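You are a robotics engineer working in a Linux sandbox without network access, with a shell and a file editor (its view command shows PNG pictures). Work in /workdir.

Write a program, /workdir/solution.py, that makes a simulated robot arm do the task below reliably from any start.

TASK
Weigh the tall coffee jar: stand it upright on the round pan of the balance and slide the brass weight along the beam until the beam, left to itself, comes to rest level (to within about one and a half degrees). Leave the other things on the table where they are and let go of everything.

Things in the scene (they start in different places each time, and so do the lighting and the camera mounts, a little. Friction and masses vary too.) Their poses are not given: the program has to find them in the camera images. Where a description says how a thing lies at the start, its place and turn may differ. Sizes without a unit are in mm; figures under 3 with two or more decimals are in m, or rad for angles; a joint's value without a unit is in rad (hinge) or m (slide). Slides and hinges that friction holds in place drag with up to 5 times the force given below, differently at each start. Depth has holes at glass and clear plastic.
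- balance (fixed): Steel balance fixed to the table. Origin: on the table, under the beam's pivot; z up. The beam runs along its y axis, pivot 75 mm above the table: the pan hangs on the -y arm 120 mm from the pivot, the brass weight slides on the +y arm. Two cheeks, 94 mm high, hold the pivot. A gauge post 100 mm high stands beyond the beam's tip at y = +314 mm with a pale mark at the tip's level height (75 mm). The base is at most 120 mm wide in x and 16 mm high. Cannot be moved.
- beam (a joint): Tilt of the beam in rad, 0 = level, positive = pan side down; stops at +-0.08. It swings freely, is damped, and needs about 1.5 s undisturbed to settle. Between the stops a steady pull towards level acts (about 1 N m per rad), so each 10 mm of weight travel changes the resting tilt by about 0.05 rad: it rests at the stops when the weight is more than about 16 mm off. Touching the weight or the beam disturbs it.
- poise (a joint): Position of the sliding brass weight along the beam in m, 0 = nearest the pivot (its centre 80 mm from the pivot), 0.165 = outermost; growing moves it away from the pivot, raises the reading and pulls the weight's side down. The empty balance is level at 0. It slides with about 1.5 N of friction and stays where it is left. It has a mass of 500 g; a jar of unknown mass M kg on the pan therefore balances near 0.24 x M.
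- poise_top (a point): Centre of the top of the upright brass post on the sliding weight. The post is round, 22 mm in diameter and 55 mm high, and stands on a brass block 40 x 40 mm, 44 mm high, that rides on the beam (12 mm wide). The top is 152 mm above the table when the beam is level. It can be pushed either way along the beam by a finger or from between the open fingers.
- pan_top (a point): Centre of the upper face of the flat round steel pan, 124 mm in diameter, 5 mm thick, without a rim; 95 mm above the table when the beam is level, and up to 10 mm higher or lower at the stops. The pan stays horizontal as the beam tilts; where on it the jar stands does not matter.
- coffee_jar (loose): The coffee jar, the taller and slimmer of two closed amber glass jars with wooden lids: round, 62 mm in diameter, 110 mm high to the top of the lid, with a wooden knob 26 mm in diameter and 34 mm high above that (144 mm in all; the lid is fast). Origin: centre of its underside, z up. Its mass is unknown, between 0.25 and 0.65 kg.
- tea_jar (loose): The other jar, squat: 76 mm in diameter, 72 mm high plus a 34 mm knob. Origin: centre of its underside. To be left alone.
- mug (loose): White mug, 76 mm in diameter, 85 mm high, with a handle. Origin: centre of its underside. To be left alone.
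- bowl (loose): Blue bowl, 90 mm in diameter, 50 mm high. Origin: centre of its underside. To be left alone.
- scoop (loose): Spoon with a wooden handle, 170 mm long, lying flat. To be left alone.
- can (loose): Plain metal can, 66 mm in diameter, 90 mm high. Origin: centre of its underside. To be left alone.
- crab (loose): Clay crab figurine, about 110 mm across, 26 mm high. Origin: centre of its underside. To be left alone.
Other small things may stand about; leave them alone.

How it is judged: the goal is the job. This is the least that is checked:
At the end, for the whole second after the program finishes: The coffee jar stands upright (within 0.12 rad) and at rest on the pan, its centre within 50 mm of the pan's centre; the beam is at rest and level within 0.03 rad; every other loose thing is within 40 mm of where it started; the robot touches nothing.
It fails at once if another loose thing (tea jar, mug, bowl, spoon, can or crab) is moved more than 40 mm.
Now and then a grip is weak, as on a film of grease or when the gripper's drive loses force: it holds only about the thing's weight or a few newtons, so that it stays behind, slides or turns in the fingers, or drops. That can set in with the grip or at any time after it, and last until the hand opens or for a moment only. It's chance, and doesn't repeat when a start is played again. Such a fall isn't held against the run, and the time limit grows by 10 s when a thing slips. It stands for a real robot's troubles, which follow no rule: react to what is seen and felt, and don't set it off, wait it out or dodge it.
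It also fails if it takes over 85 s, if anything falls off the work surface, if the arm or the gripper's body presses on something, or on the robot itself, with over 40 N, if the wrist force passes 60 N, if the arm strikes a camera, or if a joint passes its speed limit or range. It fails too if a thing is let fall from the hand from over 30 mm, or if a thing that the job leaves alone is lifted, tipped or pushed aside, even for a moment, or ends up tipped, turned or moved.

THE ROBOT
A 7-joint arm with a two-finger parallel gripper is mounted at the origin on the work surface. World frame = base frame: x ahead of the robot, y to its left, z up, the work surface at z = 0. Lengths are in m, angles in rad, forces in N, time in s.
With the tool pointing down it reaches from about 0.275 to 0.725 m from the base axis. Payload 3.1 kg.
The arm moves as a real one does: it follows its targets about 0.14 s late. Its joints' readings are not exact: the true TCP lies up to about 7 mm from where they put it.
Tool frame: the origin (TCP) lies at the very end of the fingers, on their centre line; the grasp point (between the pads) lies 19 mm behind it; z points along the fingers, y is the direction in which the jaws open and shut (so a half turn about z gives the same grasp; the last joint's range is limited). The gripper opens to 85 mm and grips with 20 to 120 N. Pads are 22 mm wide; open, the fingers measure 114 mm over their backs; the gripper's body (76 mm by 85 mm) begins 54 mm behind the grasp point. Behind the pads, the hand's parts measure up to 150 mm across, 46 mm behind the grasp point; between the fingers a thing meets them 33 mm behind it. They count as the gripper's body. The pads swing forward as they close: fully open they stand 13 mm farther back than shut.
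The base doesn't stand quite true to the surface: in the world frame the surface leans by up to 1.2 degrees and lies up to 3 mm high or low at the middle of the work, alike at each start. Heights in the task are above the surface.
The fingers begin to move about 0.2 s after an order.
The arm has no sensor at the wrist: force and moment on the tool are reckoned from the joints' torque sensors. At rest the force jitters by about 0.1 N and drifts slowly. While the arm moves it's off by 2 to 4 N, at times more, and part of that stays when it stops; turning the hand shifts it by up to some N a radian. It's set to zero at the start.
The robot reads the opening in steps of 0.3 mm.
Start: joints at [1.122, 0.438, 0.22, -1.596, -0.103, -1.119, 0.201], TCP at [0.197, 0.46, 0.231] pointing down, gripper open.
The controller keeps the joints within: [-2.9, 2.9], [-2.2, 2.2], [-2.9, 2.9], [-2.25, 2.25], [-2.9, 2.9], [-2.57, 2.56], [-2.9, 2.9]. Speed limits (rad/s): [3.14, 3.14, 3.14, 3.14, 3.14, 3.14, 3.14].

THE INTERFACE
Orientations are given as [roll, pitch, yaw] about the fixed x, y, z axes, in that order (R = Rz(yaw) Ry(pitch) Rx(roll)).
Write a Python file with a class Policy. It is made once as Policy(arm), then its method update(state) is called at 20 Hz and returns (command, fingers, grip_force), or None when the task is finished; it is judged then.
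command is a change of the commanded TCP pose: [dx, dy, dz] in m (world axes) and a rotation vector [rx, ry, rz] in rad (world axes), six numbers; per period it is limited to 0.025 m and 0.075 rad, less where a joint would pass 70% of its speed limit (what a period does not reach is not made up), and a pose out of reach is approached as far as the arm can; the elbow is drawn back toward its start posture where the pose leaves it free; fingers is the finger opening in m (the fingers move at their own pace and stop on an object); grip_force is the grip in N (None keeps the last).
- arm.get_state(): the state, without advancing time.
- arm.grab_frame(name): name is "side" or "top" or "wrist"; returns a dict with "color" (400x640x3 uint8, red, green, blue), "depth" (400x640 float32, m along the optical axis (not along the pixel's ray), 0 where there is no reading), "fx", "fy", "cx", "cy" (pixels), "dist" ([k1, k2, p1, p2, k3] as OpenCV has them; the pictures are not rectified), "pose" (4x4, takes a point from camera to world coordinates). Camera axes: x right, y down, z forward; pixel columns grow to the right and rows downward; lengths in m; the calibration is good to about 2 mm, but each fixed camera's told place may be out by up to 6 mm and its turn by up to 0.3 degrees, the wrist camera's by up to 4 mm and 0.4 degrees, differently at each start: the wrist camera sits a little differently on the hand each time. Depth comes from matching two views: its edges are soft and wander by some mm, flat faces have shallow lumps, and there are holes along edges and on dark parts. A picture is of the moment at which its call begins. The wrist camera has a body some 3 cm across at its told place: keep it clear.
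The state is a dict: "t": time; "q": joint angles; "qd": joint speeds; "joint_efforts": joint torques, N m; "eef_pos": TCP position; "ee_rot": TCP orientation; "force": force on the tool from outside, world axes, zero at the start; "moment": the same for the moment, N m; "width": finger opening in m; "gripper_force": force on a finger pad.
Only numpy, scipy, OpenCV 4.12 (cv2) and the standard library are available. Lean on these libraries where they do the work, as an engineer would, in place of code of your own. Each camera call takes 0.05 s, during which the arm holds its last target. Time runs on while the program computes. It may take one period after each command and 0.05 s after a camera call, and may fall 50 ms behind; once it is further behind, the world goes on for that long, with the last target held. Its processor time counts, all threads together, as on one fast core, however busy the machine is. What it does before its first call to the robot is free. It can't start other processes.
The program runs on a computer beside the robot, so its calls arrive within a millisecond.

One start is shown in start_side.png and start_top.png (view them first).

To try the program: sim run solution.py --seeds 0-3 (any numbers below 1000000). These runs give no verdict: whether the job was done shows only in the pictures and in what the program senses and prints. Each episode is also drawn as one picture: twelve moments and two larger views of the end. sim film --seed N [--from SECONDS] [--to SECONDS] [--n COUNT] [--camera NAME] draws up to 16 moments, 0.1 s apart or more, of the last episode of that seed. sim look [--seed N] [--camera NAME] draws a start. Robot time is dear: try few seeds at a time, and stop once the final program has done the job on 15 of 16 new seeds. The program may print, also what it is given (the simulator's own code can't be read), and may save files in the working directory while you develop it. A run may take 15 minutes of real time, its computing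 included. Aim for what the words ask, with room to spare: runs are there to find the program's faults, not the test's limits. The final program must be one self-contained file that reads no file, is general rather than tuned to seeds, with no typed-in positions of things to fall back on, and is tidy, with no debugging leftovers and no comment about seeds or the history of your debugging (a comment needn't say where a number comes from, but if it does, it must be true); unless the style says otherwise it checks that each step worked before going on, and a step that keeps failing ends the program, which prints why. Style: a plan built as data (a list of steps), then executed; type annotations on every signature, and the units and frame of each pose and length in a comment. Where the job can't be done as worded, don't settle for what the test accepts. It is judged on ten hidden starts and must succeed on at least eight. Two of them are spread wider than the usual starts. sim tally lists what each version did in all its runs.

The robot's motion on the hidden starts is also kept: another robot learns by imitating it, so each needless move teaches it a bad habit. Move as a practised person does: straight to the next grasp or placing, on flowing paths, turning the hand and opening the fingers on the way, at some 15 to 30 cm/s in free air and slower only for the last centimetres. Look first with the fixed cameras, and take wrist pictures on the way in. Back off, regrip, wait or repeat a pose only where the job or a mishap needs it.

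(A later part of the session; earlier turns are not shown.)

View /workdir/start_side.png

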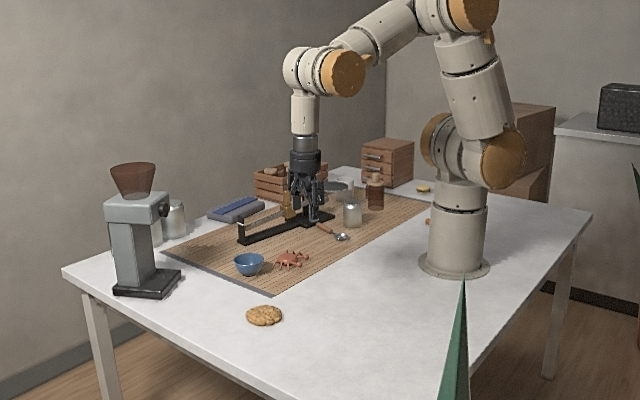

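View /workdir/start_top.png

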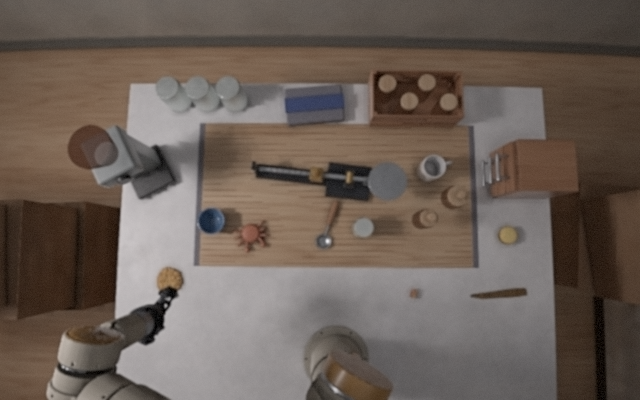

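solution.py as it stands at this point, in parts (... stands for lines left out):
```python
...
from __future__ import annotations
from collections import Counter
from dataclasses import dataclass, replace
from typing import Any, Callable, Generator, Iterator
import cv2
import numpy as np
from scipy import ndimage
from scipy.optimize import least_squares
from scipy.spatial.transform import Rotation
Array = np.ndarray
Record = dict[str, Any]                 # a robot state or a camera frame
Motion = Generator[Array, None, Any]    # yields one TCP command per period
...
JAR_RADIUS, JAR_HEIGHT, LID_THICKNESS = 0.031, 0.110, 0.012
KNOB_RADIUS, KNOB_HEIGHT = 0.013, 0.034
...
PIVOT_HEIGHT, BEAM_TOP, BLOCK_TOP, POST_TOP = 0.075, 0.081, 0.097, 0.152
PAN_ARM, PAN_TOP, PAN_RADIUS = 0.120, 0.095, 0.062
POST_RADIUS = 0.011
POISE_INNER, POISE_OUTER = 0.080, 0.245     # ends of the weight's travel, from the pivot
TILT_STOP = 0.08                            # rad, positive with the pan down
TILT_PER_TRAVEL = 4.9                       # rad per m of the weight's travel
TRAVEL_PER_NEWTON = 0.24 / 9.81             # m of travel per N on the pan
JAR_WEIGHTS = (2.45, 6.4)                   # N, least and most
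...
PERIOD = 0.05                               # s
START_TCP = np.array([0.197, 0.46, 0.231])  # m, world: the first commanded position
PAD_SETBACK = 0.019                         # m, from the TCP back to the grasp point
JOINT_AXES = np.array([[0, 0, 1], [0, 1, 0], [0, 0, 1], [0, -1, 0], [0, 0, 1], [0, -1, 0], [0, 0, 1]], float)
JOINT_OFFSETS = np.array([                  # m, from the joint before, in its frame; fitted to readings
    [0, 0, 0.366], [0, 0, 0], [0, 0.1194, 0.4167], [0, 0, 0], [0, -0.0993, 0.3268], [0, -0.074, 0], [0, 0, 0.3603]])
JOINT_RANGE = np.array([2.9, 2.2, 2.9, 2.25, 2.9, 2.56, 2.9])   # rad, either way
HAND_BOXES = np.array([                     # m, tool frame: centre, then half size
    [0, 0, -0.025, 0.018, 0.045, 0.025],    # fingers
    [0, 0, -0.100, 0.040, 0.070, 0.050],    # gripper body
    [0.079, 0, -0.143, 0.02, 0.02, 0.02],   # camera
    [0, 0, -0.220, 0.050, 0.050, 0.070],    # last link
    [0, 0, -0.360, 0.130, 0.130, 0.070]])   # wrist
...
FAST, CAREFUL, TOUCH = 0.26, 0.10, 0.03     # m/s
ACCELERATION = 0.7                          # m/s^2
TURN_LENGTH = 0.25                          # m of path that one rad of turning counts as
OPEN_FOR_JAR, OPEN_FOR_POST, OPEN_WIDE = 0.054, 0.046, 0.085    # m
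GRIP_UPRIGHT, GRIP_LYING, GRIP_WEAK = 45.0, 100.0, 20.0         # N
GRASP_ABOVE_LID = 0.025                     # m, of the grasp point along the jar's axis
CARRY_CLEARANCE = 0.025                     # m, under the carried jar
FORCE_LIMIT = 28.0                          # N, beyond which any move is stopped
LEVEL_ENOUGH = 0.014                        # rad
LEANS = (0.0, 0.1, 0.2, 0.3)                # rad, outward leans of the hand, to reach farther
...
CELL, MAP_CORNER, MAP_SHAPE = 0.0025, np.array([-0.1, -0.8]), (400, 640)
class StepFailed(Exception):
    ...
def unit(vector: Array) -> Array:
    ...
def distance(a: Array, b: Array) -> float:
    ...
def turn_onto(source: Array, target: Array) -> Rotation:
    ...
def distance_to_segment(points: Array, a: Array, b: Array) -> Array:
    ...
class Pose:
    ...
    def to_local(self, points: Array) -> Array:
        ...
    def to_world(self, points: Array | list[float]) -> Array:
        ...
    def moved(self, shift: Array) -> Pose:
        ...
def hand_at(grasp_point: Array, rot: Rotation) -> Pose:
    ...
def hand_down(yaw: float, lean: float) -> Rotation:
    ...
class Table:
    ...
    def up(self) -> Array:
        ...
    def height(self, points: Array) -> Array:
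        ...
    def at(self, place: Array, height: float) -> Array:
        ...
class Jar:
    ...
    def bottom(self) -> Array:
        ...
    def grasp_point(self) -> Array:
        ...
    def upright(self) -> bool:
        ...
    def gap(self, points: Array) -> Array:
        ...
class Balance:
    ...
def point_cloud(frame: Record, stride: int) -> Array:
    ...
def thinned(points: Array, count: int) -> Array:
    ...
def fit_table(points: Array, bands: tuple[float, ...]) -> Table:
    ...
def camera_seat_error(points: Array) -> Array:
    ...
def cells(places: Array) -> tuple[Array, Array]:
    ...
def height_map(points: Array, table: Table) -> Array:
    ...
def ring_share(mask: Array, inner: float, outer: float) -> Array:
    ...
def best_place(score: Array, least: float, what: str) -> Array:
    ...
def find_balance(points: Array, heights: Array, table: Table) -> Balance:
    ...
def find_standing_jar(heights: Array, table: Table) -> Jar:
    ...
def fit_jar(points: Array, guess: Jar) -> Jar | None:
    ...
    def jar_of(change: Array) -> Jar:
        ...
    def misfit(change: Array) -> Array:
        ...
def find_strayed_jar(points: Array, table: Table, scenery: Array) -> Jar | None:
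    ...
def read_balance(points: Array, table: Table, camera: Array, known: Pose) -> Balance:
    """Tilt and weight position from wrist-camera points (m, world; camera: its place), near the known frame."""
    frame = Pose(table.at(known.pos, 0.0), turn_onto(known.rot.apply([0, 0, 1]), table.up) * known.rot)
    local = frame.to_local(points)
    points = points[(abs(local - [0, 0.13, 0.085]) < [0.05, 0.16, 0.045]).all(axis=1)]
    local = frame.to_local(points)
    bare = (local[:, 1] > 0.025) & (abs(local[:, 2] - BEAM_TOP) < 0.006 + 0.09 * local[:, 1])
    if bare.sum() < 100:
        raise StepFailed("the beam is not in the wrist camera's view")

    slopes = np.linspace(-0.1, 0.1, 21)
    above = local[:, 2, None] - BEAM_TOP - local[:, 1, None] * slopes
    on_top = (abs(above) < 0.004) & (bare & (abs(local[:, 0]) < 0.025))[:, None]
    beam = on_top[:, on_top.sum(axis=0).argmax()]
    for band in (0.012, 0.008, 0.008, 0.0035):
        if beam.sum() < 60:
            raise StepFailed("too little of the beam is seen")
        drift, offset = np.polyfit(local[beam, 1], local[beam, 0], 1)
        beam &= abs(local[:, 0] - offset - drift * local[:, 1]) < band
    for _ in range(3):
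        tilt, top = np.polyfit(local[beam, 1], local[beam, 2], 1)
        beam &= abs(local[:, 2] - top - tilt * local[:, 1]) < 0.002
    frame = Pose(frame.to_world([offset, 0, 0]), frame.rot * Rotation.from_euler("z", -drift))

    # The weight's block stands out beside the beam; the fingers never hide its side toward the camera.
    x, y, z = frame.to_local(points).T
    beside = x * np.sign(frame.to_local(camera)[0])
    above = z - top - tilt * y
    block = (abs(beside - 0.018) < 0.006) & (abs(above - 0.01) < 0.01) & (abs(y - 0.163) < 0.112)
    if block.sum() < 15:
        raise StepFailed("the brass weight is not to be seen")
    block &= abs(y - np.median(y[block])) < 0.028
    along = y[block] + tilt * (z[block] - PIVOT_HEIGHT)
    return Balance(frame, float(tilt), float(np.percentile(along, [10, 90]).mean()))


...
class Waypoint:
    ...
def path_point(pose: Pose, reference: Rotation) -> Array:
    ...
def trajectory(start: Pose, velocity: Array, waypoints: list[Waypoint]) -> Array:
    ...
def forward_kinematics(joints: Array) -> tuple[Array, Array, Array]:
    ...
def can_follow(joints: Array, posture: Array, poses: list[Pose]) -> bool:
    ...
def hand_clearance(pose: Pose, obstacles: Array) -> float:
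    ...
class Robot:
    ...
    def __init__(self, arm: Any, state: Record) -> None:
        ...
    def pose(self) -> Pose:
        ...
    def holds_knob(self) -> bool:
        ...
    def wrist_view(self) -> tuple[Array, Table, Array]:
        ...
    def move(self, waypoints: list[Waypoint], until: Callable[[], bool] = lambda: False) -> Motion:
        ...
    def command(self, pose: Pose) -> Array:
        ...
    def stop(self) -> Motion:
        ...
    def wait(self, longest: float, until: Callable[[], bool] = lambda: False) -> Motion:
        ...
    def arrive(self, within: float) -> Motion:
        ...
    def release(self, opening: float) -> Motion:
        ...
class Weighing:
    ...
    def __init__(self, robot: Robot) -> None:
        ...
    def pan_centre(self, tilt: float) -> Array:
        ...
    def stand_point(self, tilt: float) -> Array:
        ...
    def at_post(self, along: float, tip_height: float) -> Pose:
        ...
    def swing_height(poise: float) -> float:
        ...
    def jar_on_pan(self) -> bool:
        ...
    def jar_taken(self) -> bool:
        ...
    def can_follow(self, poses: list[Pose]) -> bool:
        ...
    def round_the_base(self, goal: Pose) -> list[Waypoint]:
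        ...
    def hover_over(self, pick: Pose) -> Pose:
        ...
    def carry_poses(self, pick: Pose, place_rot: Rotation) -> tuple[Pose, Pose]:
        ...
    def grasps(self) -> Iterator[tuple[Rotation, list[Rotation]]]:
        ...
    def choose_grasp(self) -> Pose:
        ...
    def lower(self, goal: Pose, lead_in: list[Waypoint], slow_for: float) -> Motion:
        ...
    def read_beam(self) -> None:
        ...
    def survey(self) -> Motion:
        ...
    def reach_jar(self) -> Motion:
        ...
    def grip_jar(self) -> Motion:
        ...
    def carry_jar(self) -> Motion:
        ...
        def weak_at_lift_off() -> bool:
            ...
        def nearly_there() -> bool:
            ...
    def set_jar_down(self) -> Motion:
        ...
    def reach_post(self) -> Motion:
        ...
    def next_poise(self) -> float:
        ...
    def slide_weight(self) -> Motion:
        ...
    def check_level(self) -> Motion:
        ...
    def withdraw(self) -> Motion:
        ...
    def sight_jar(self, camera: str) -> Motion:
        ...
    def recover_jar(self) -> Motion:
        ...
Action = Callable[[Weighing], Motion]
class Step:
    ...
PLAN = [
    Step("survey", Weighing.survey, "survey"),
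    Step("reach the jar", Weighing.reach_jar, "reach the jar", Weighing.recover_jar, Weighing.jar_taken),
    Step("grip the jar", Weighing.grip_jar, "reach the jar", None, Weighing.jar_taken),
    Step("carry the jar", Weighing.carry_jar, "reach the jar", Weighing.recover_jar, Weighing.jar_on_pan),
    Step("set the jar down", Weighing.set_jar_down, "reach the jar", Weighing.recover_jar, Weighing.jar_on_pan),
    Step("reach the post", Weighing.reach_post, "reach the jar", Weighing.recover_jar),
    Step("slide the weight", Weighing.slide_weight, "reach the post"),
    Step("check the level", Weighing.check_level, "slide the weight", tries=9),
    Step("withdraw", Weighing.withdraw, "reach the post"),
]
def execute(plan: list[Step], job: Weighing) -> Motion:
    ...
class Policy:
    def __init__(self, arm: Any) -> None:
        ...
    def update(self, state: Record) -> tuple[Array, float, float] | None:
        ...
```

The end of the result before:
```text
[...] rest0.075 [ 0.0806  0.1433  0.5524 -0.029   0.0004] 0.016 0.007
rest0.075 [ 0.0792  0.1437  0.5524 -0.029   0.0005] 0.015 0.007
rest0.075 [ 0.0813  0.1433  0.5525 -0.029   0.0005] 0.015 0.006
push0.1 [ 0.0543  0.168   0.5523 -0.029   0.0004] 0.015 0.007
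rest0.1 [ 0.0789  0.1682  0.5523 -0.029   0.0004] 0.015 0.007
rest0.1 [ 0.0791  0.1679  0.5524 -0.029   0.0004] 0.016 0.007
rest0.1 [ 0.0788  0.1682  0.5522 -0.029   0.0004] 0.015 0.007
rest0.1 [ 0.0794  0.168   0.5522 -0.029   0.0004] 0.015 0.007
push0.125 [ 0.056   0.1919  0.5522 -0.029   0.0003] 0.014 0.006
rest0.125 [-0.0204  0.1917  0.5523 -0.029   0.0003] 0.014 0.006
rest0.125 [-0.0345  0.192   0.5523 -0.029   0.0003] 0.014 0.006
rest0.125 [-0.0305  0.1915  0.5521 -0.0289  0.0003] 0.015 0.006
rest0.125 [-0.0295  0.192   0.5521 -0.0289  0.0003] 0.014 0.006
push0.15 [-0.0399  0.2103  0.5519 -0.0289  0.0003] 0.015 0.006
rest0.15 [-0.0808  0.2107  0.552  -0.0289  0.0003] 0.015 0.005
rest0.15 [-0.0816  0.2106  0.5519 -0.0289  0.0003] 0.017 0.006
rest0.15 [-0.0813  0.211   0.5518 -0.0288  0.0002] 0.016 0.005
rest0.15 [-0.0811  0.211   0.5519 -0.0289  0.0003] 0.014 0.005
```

```bash
cd /workdir; python3 - <<'E'
s=open('solution.py').read()
s=s.replace('''    # The weight's block stands''','''    x, y, z = frame.to_local(points).T
    eye = frame.to_local(camera)
    cheeks = (abs(abs(x) - 0.022) < 0.012) & (abs(y) < 0.03) & (abs(z - 0.094) < 0.007)
    pivot = float(np.median(y[cheeks])) if cheeks.sum() > 20 and abs(eye[1]) < 0.6 * (eye[2] - PIVOT_HEIGHT) else 0.0

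    # The weight's block stands''')
s=s.replace('''    x, y, z = frame.to_local(points).T
    beside = x * np.sign(frame.to_local(camera)[0])
''','''    beside = x * np.sign(eye[0])
''')
s=s.replace('''    along = y[block] + tilt * (z[block] - PIVOT_HEIGHT)
    return Balance(frame, float(tilt), float(np.percentile(along, [10, 90]).mean()))''','''    poise = np.percentile(y[block] - pivot + tilt * (z[block] - PIVOT_HEIGHT), [10, 90]).mean()
    return Balance(Pose(frame.to_world([0, pivot, 0]), frame.rot), float(tilt), float(poise))''')
open('solution.py','w').write(s)
E
cat > wrap.py <<'E'

import pickle as _pk, os as _os, time as _tm
_P=Policy
class _Arm:
    def __init__(s,a): s.a=a;s.fr=[]
    def get_state(s): return s.a.get_state()
    def grab_frame(s,n):
        st=s.a.get_state();f=s.a.grab_frame(n);s.fr.append(dict(f,name=n,st=st,tag=_tag[0]));return f
_tag=['']
def _w(st):
    def act(job):
        _tag[0]=st.name;_tag.append(job)
        t0=job.robot.state['t']
        try: yield from st.action(job)
        finally:
            b=getattr(job,'balance',None)
            if b: print(f"  {t0:5.1f}-{job.robot.state['t']:5.1f} {st.name} tilt {b.tilt:+.4f} poise {b.poise:.4f} goal {job.poise_goal}")
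    return replace(st,action=act)
PLAN=[_w(s) for s in PLAN]
class Policy(_P):
    def __init__(s,arm):
        s.a=_Arm(arm);s.log=[];s.name=f'{_tm.time():.3f}';super().__init__(s.a)
    def hook(s,st,r): return r
    def update(s,st):
        try: r=super().update(st)
        except Exception:
            import traceback;traceback.print_exc();print(traceback.format_exc());r=None
        if r is None:
            j=_tag[-1]
            if j.loaded_lifts: print('felt',np.mean(j.empty_lifts[:40])-np.mean(j.loaded_lifts),np.mean(j.empty_lifts[40:])-np.mean(j.loaded_lifts),len(j.loaded_lifts))
            print('log',s.name);_pk.dump((s.log,s.a.fr),open(f'logs/{s.name}.pkl','wb'));return None
        s.log.append(dict(st,tag=_tag[0],ref=s.robot.target.pos,cmd=r))
        return s.hook(st,r)
E
mkdir -p logs; cat solution.py wrap.py > dev.py; sim run dev.py --seeds 0-3
```

```text
seed 0: stopped at 27.22 s: the program stopped with an error, or used up its computing time (27.22 s, 0.12 s of it while the program computed)
  peaks (forces smoothed over 0.04 s; joint_speed as a share of its limit): {'wrist_N': 27.84, 'joint_speed': 0.3}
  printed:
    Traceback (most recent call last):
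      File "/workdir/dev.py", line 1003, in update
        print('log',s.name);_pk.dump((s.log,s.a.fr),open(f'logs/{s.name}.pkl','wb'));return None
                            ~~~~~~~~^^^^^^^^^^^^^^^^^^^^^^^^^^^^^^^^^^^^^^^^^^^^^^^^
    OSError: [Errno 27] File too large
        0.0-  0.0 survey tilt -0.0582 poise 0.1160 goal None
        0.0-  5.1 reach the jar tilt -0.0582 poise 0.1160 goal None
        5.1-  5.6 grip the jar tilt -0.0582 poise 0.1160 goal None
        5.6-  7.0 carry the jar tilt -0.0582 poise 0.1160 goal None
        7.0-  8.6 set the jar down tilt -0.0582 poise 0.1160 goal None
        8.6- 11.0 reach the post tilt +0.0805 poise 0.1113 goal None
       11.0- 12.9 slide the weight tilt +0.0805 poise 0.1113 goal 0.21963636110805157
       12.9- 13.6 check the level tilt -0.0811 poise 0.2197 goal 0.21963636110805157
    check the level: the beam rests at -0.081 rad; going on from 'slide the weight'.
       13.6- 14.6 slide the weight tilt -0.0811 poise 0.2197 goal 0.19313875315963702
       14.6- 15.8 check the level tilt -0.0428 poise 0.1964 goal 0.19313875315963702
    check the level: the beam rests at -0.043 rad; going on from 'slide the weight'.
       15.8- 16.5 slide the weight tilt -0.0428 poise 0.1964 goal 0.18768469143582622
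       16.5- 17.3 check the level tilt -0.0250 poise 0.1923 goal 0.18768469143582622
    check the level: the beam rests at -0.025 rad; going on from 'slide the weight'.
       17.3- 18.0 slide the weight tilt -0.0250 poise 0.1923 goal 0.18720977147243043
       18.0- 18.9 check the level tilt -0.0255 poise 0.1927 goal 0.18720977147243043
    check the level: the beam rests at -0.026 rad; going on from 'slide the weight'.
       18.9- 19.6 slide the weight tilt -0.0255 poise 0.1927 goal 0.18744719155779987
       19.6- 20.6 check the level tilt -0.0245 poise 0.1920 goal 0.18744719155779987
    check the level: the beam rests at -0.025 rad; going on from 'slide the weight'.
       20.6- 21.3 slide the weight tilt -0.0245 poise 0.1920 goal 0.187030399102563
       21.3- 22.2 check the level tilt -0.0239 poise 0.1919 goal 0.187030399102563
    check the level: the beam rests at -0.024 rad; going on from 'slide the weight'.
       22.2- 22.9 slide the weight tilt -0.0239 poise 0.1919 goal 0.1869943374567647
       22.9- 23.9 check the level tilt -0.0234 poise 0.1918 goal 0.1869943374567647
    check the level: the beam rests at -0.023 rad; going on from 'slide the weight'.
       23.9- 24.6 slide the weight tilt -0.0234 poise 0.1918 goal 0.18699043215690553
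       24.6- 25.5 check the level tilt -0.0226 poise 0.1919 goal 0.18699043215690553
    check the level: the beam rests at -0.023 rad; going on from 'slide the weight'.
       25.5- 26.2 slide the weight tilt -0.0226 poise 0.1919 goal 0.18727622109578396
       26.2- 27.2 check the level tilt -0.0222 poise 0.1919 goal 0.18727622109578396
    Giving up at 'check the level': the beam rests at -0.022 rad.
    felt 4.347472044067046 8.180662107972628 20
    log 1799220934.965
seed 1: ran (25.37 s, 0.12 s of it while the program computed)
  peaks (forces smoothed over 0.04 s; joint_speed as a share of its limit): {'wrist_N': 37.8, 'joint_speed': 0.21}
  printed:
        0.0-  0.0 survey tilt -0.0582 poise 0.1038 goal None
        0.0-  4.2 reach the jar tilt -0.0582 poise 0.1038 goal None
        4.2-  4.6 grip the jar tilt -0.0582 poise 0.1038 goal None
        4.6-  5.7 carry the jar tilt -0.0582 poise 0.1038 goal None
        5.7-  7.3 set the jar down tilt -0.0582 poise 0.1038 goal None
        7.3-  9.7 reach the post tilt +0.0798 poise 0.1038 goal None
        9.7- 11.3 slide the weight tilt +0.0798 poise 0.1038 goal 0.18553952504307872
       11.3- 12.0 check the level tilt -0.0812 poise 0.1890 goal 0.18553952504307872
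    check the level: the beam rests at -0.081 rad; going on from 'slide the weight'.
       12.0- 12.9 slide the weight tilt -0.0812 poise 0.1890 goal 0.16239814961886448
       12.9- 13.8 check the level tilt -0.0230 poise 0.1647 goal 0.16239814961886448
    check the level: the beam rests at -0.023 rad; going on from 'slide the weight'.
       13.8- 14.6 slide the weight tilt -0.0230 poise 0.1647 goal 0.16004906016148773
       14.6- 15.3 check the level tilt -0.0219 poise 0.1644 goal 0.16004906016148773
    check the level: the beam rests at -0.022 rad; going on from 'slide the weight'.
       15.3- 16.0 slide the weight tilt -0.0219 poise 0.1644 goal 0.15993084091727228
       16.0- 16.8 check the level tilt -0.0214 poise 0.1641 goal 0.15993084091727228
    check the level: the beam rests at -0.021 rad; going on from 'slide the weight'.
       16.8- 17.5 slide the weight tilt -0.0214 poise 0.1641 goal 0.15968280397612727
       17.5- 18.2 check the level tilt -0.0207 poise 0.1640 goal 0.15968280397612727
    check the level: the beam rests at -0.021 rad; going on from 'slide the weight'.
       18.2- 18.9 slide the weight tilt -0.0207 poise 0.1640 goal 0.1598135187385583
       18.9- 19.7 check the level tilt -0.0209 poise 0.1641 goal 0.1598135187385583
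    check the level: the beam rests at -0.021 rad; going on from 'slide the weight'.
       19.7- 20.4 slide the weight tilt -0.0209 poise 0.1641 goal 0.1598061136220453
       20.4- 21.1 check the level tilt -0.0207 poise 0.1640 goal 0.1598061136220453
    check the level: the beam rests at -0.021 rad; going on from 'slide the weight'.
       21.1- 21.8 slide the weight tilt -0.0207 poise 0.1640 goal 0.15977582712690502
       21.8- 22.6 check the level tilt -0.0208 poise 0.1636 goal 0.15977582712690502
    check the level: the beam rests at -0.021 rad; going on from 'slide the weight'.
       22.6- 23.3 slide the weight tilt -0.0208 poise 0.1636 goal 0.15932666124612038
       23.3- 24.0 check the level tilt -0.0202 poise 0.1637 goal 0.15932666124612038
    Giving up at 'check the level': the beam rests at -0.020 rad.
    felt 2.074285100288998 8.57991472584412 13
    log 1799220935.196
seed 2: ran (17.0 s, 0.1 s of it while the program computed)
  peaks (forces smoothed over 0.04 s; joint_speed as a share of its limit): {'wrist_N': 6.8, 'joint_speed': 0.29}
  printed:
        0.0-  0.0 survey tilt -0.0627 poise 0.1216 goal None
        0.0-  4.6 reach the jar tilt -0.0627 poise 0.1216 goal None
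        4.6-  5.0 grip the jar tilt -0.0627 poise 0.1216 goal None
        5.0-  6.6 carry the jar tilt -0.0627 poise 0.1216 goal None
        6.6-  8.2 set the jar down tilt -0.0627 poise 0.1216 goal None
        8.2- 10.7 reach the post tilt +0.0819 poise 0.1164 goal None
       10.7- 12.2 slide the weight tilt +0.0819 poise 0.1164 goal 0.19973276848894272
       12.2- 13.2 check the level tilt -0.0162 poise 0.2000 goal 0.19973276848894272
    check the level: the beam rests at -0.016 rad; going on from 'slide the weight'.
       13.2- 13.9 slide the weight tilt -0.0162 poise 0.2000 goal 0.196644066289594
       13.9- 14.7 check the level tilt +0.0016 poise 0.1974 goal 0.196644066289594
       14.7- 15.7 withdraw tilt +0.0030 poise 0.1967 goal 0.196644066289594
    The beam rests at +0.003 rad; the jar weighs about 0.49 kg.
    felt 5.329132491356995 4.103066767673788 22
    log 1799220935.049
seed 3: ran (13.72 s, 0.12 s of it while the program computed)
  peaks (forces smoothed over 0.04 s; joint_speed as a share of its limit): {'wrist_N': 30.42, 'joint_speed': 0.32}
  printed:
        0.0-  0.0 survey tilt -0.0618 poise 0.1222 goal None
        0.0-  4.2 reach the jar tilt -0.0618 poise 0.1222 goal None
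        4.2-  4.7 grip the jar tilt -0.0618 poise 0.1222 goal None
        4.7-  5.9 carry the jar tilt -0.0618 poise 0.1222 goal None
        5.9-  7.0 set the jar down tilt -0.0618 poise 0.1222 goal None
        7.0-  9.3 reach the post tilt +0.0809 poise 0.1198 goal None
        9.3- 10.5 slide the weight tilt +0.0809 poise 0.1198 goal 0.1584271998491612
       10.5- 11.4 check the level tilt +0.0050 poise 0.1584 goal 0.1584271998491612
       11.4- 12.4 withdraw tilt +0.0061 poise 0.1579 goal 0.1584271998491612
    The beam rests at +0.006 rad; the jar weighs about 0.33 kg.
    felt 3.0282588753675848 3.560617630768224 15
    log 1799220935.062
seed 0 drawn, picture: /workdir/pics/film_18_0.png
seed 1 drawn, picture: /workdir/pics/film_18_1.png
seed 2 drawn, picture: /workdir/pics/film_18_2.png
seed 3 drawn, picture: /workdir/pics/film_18_3.png
4 run
```

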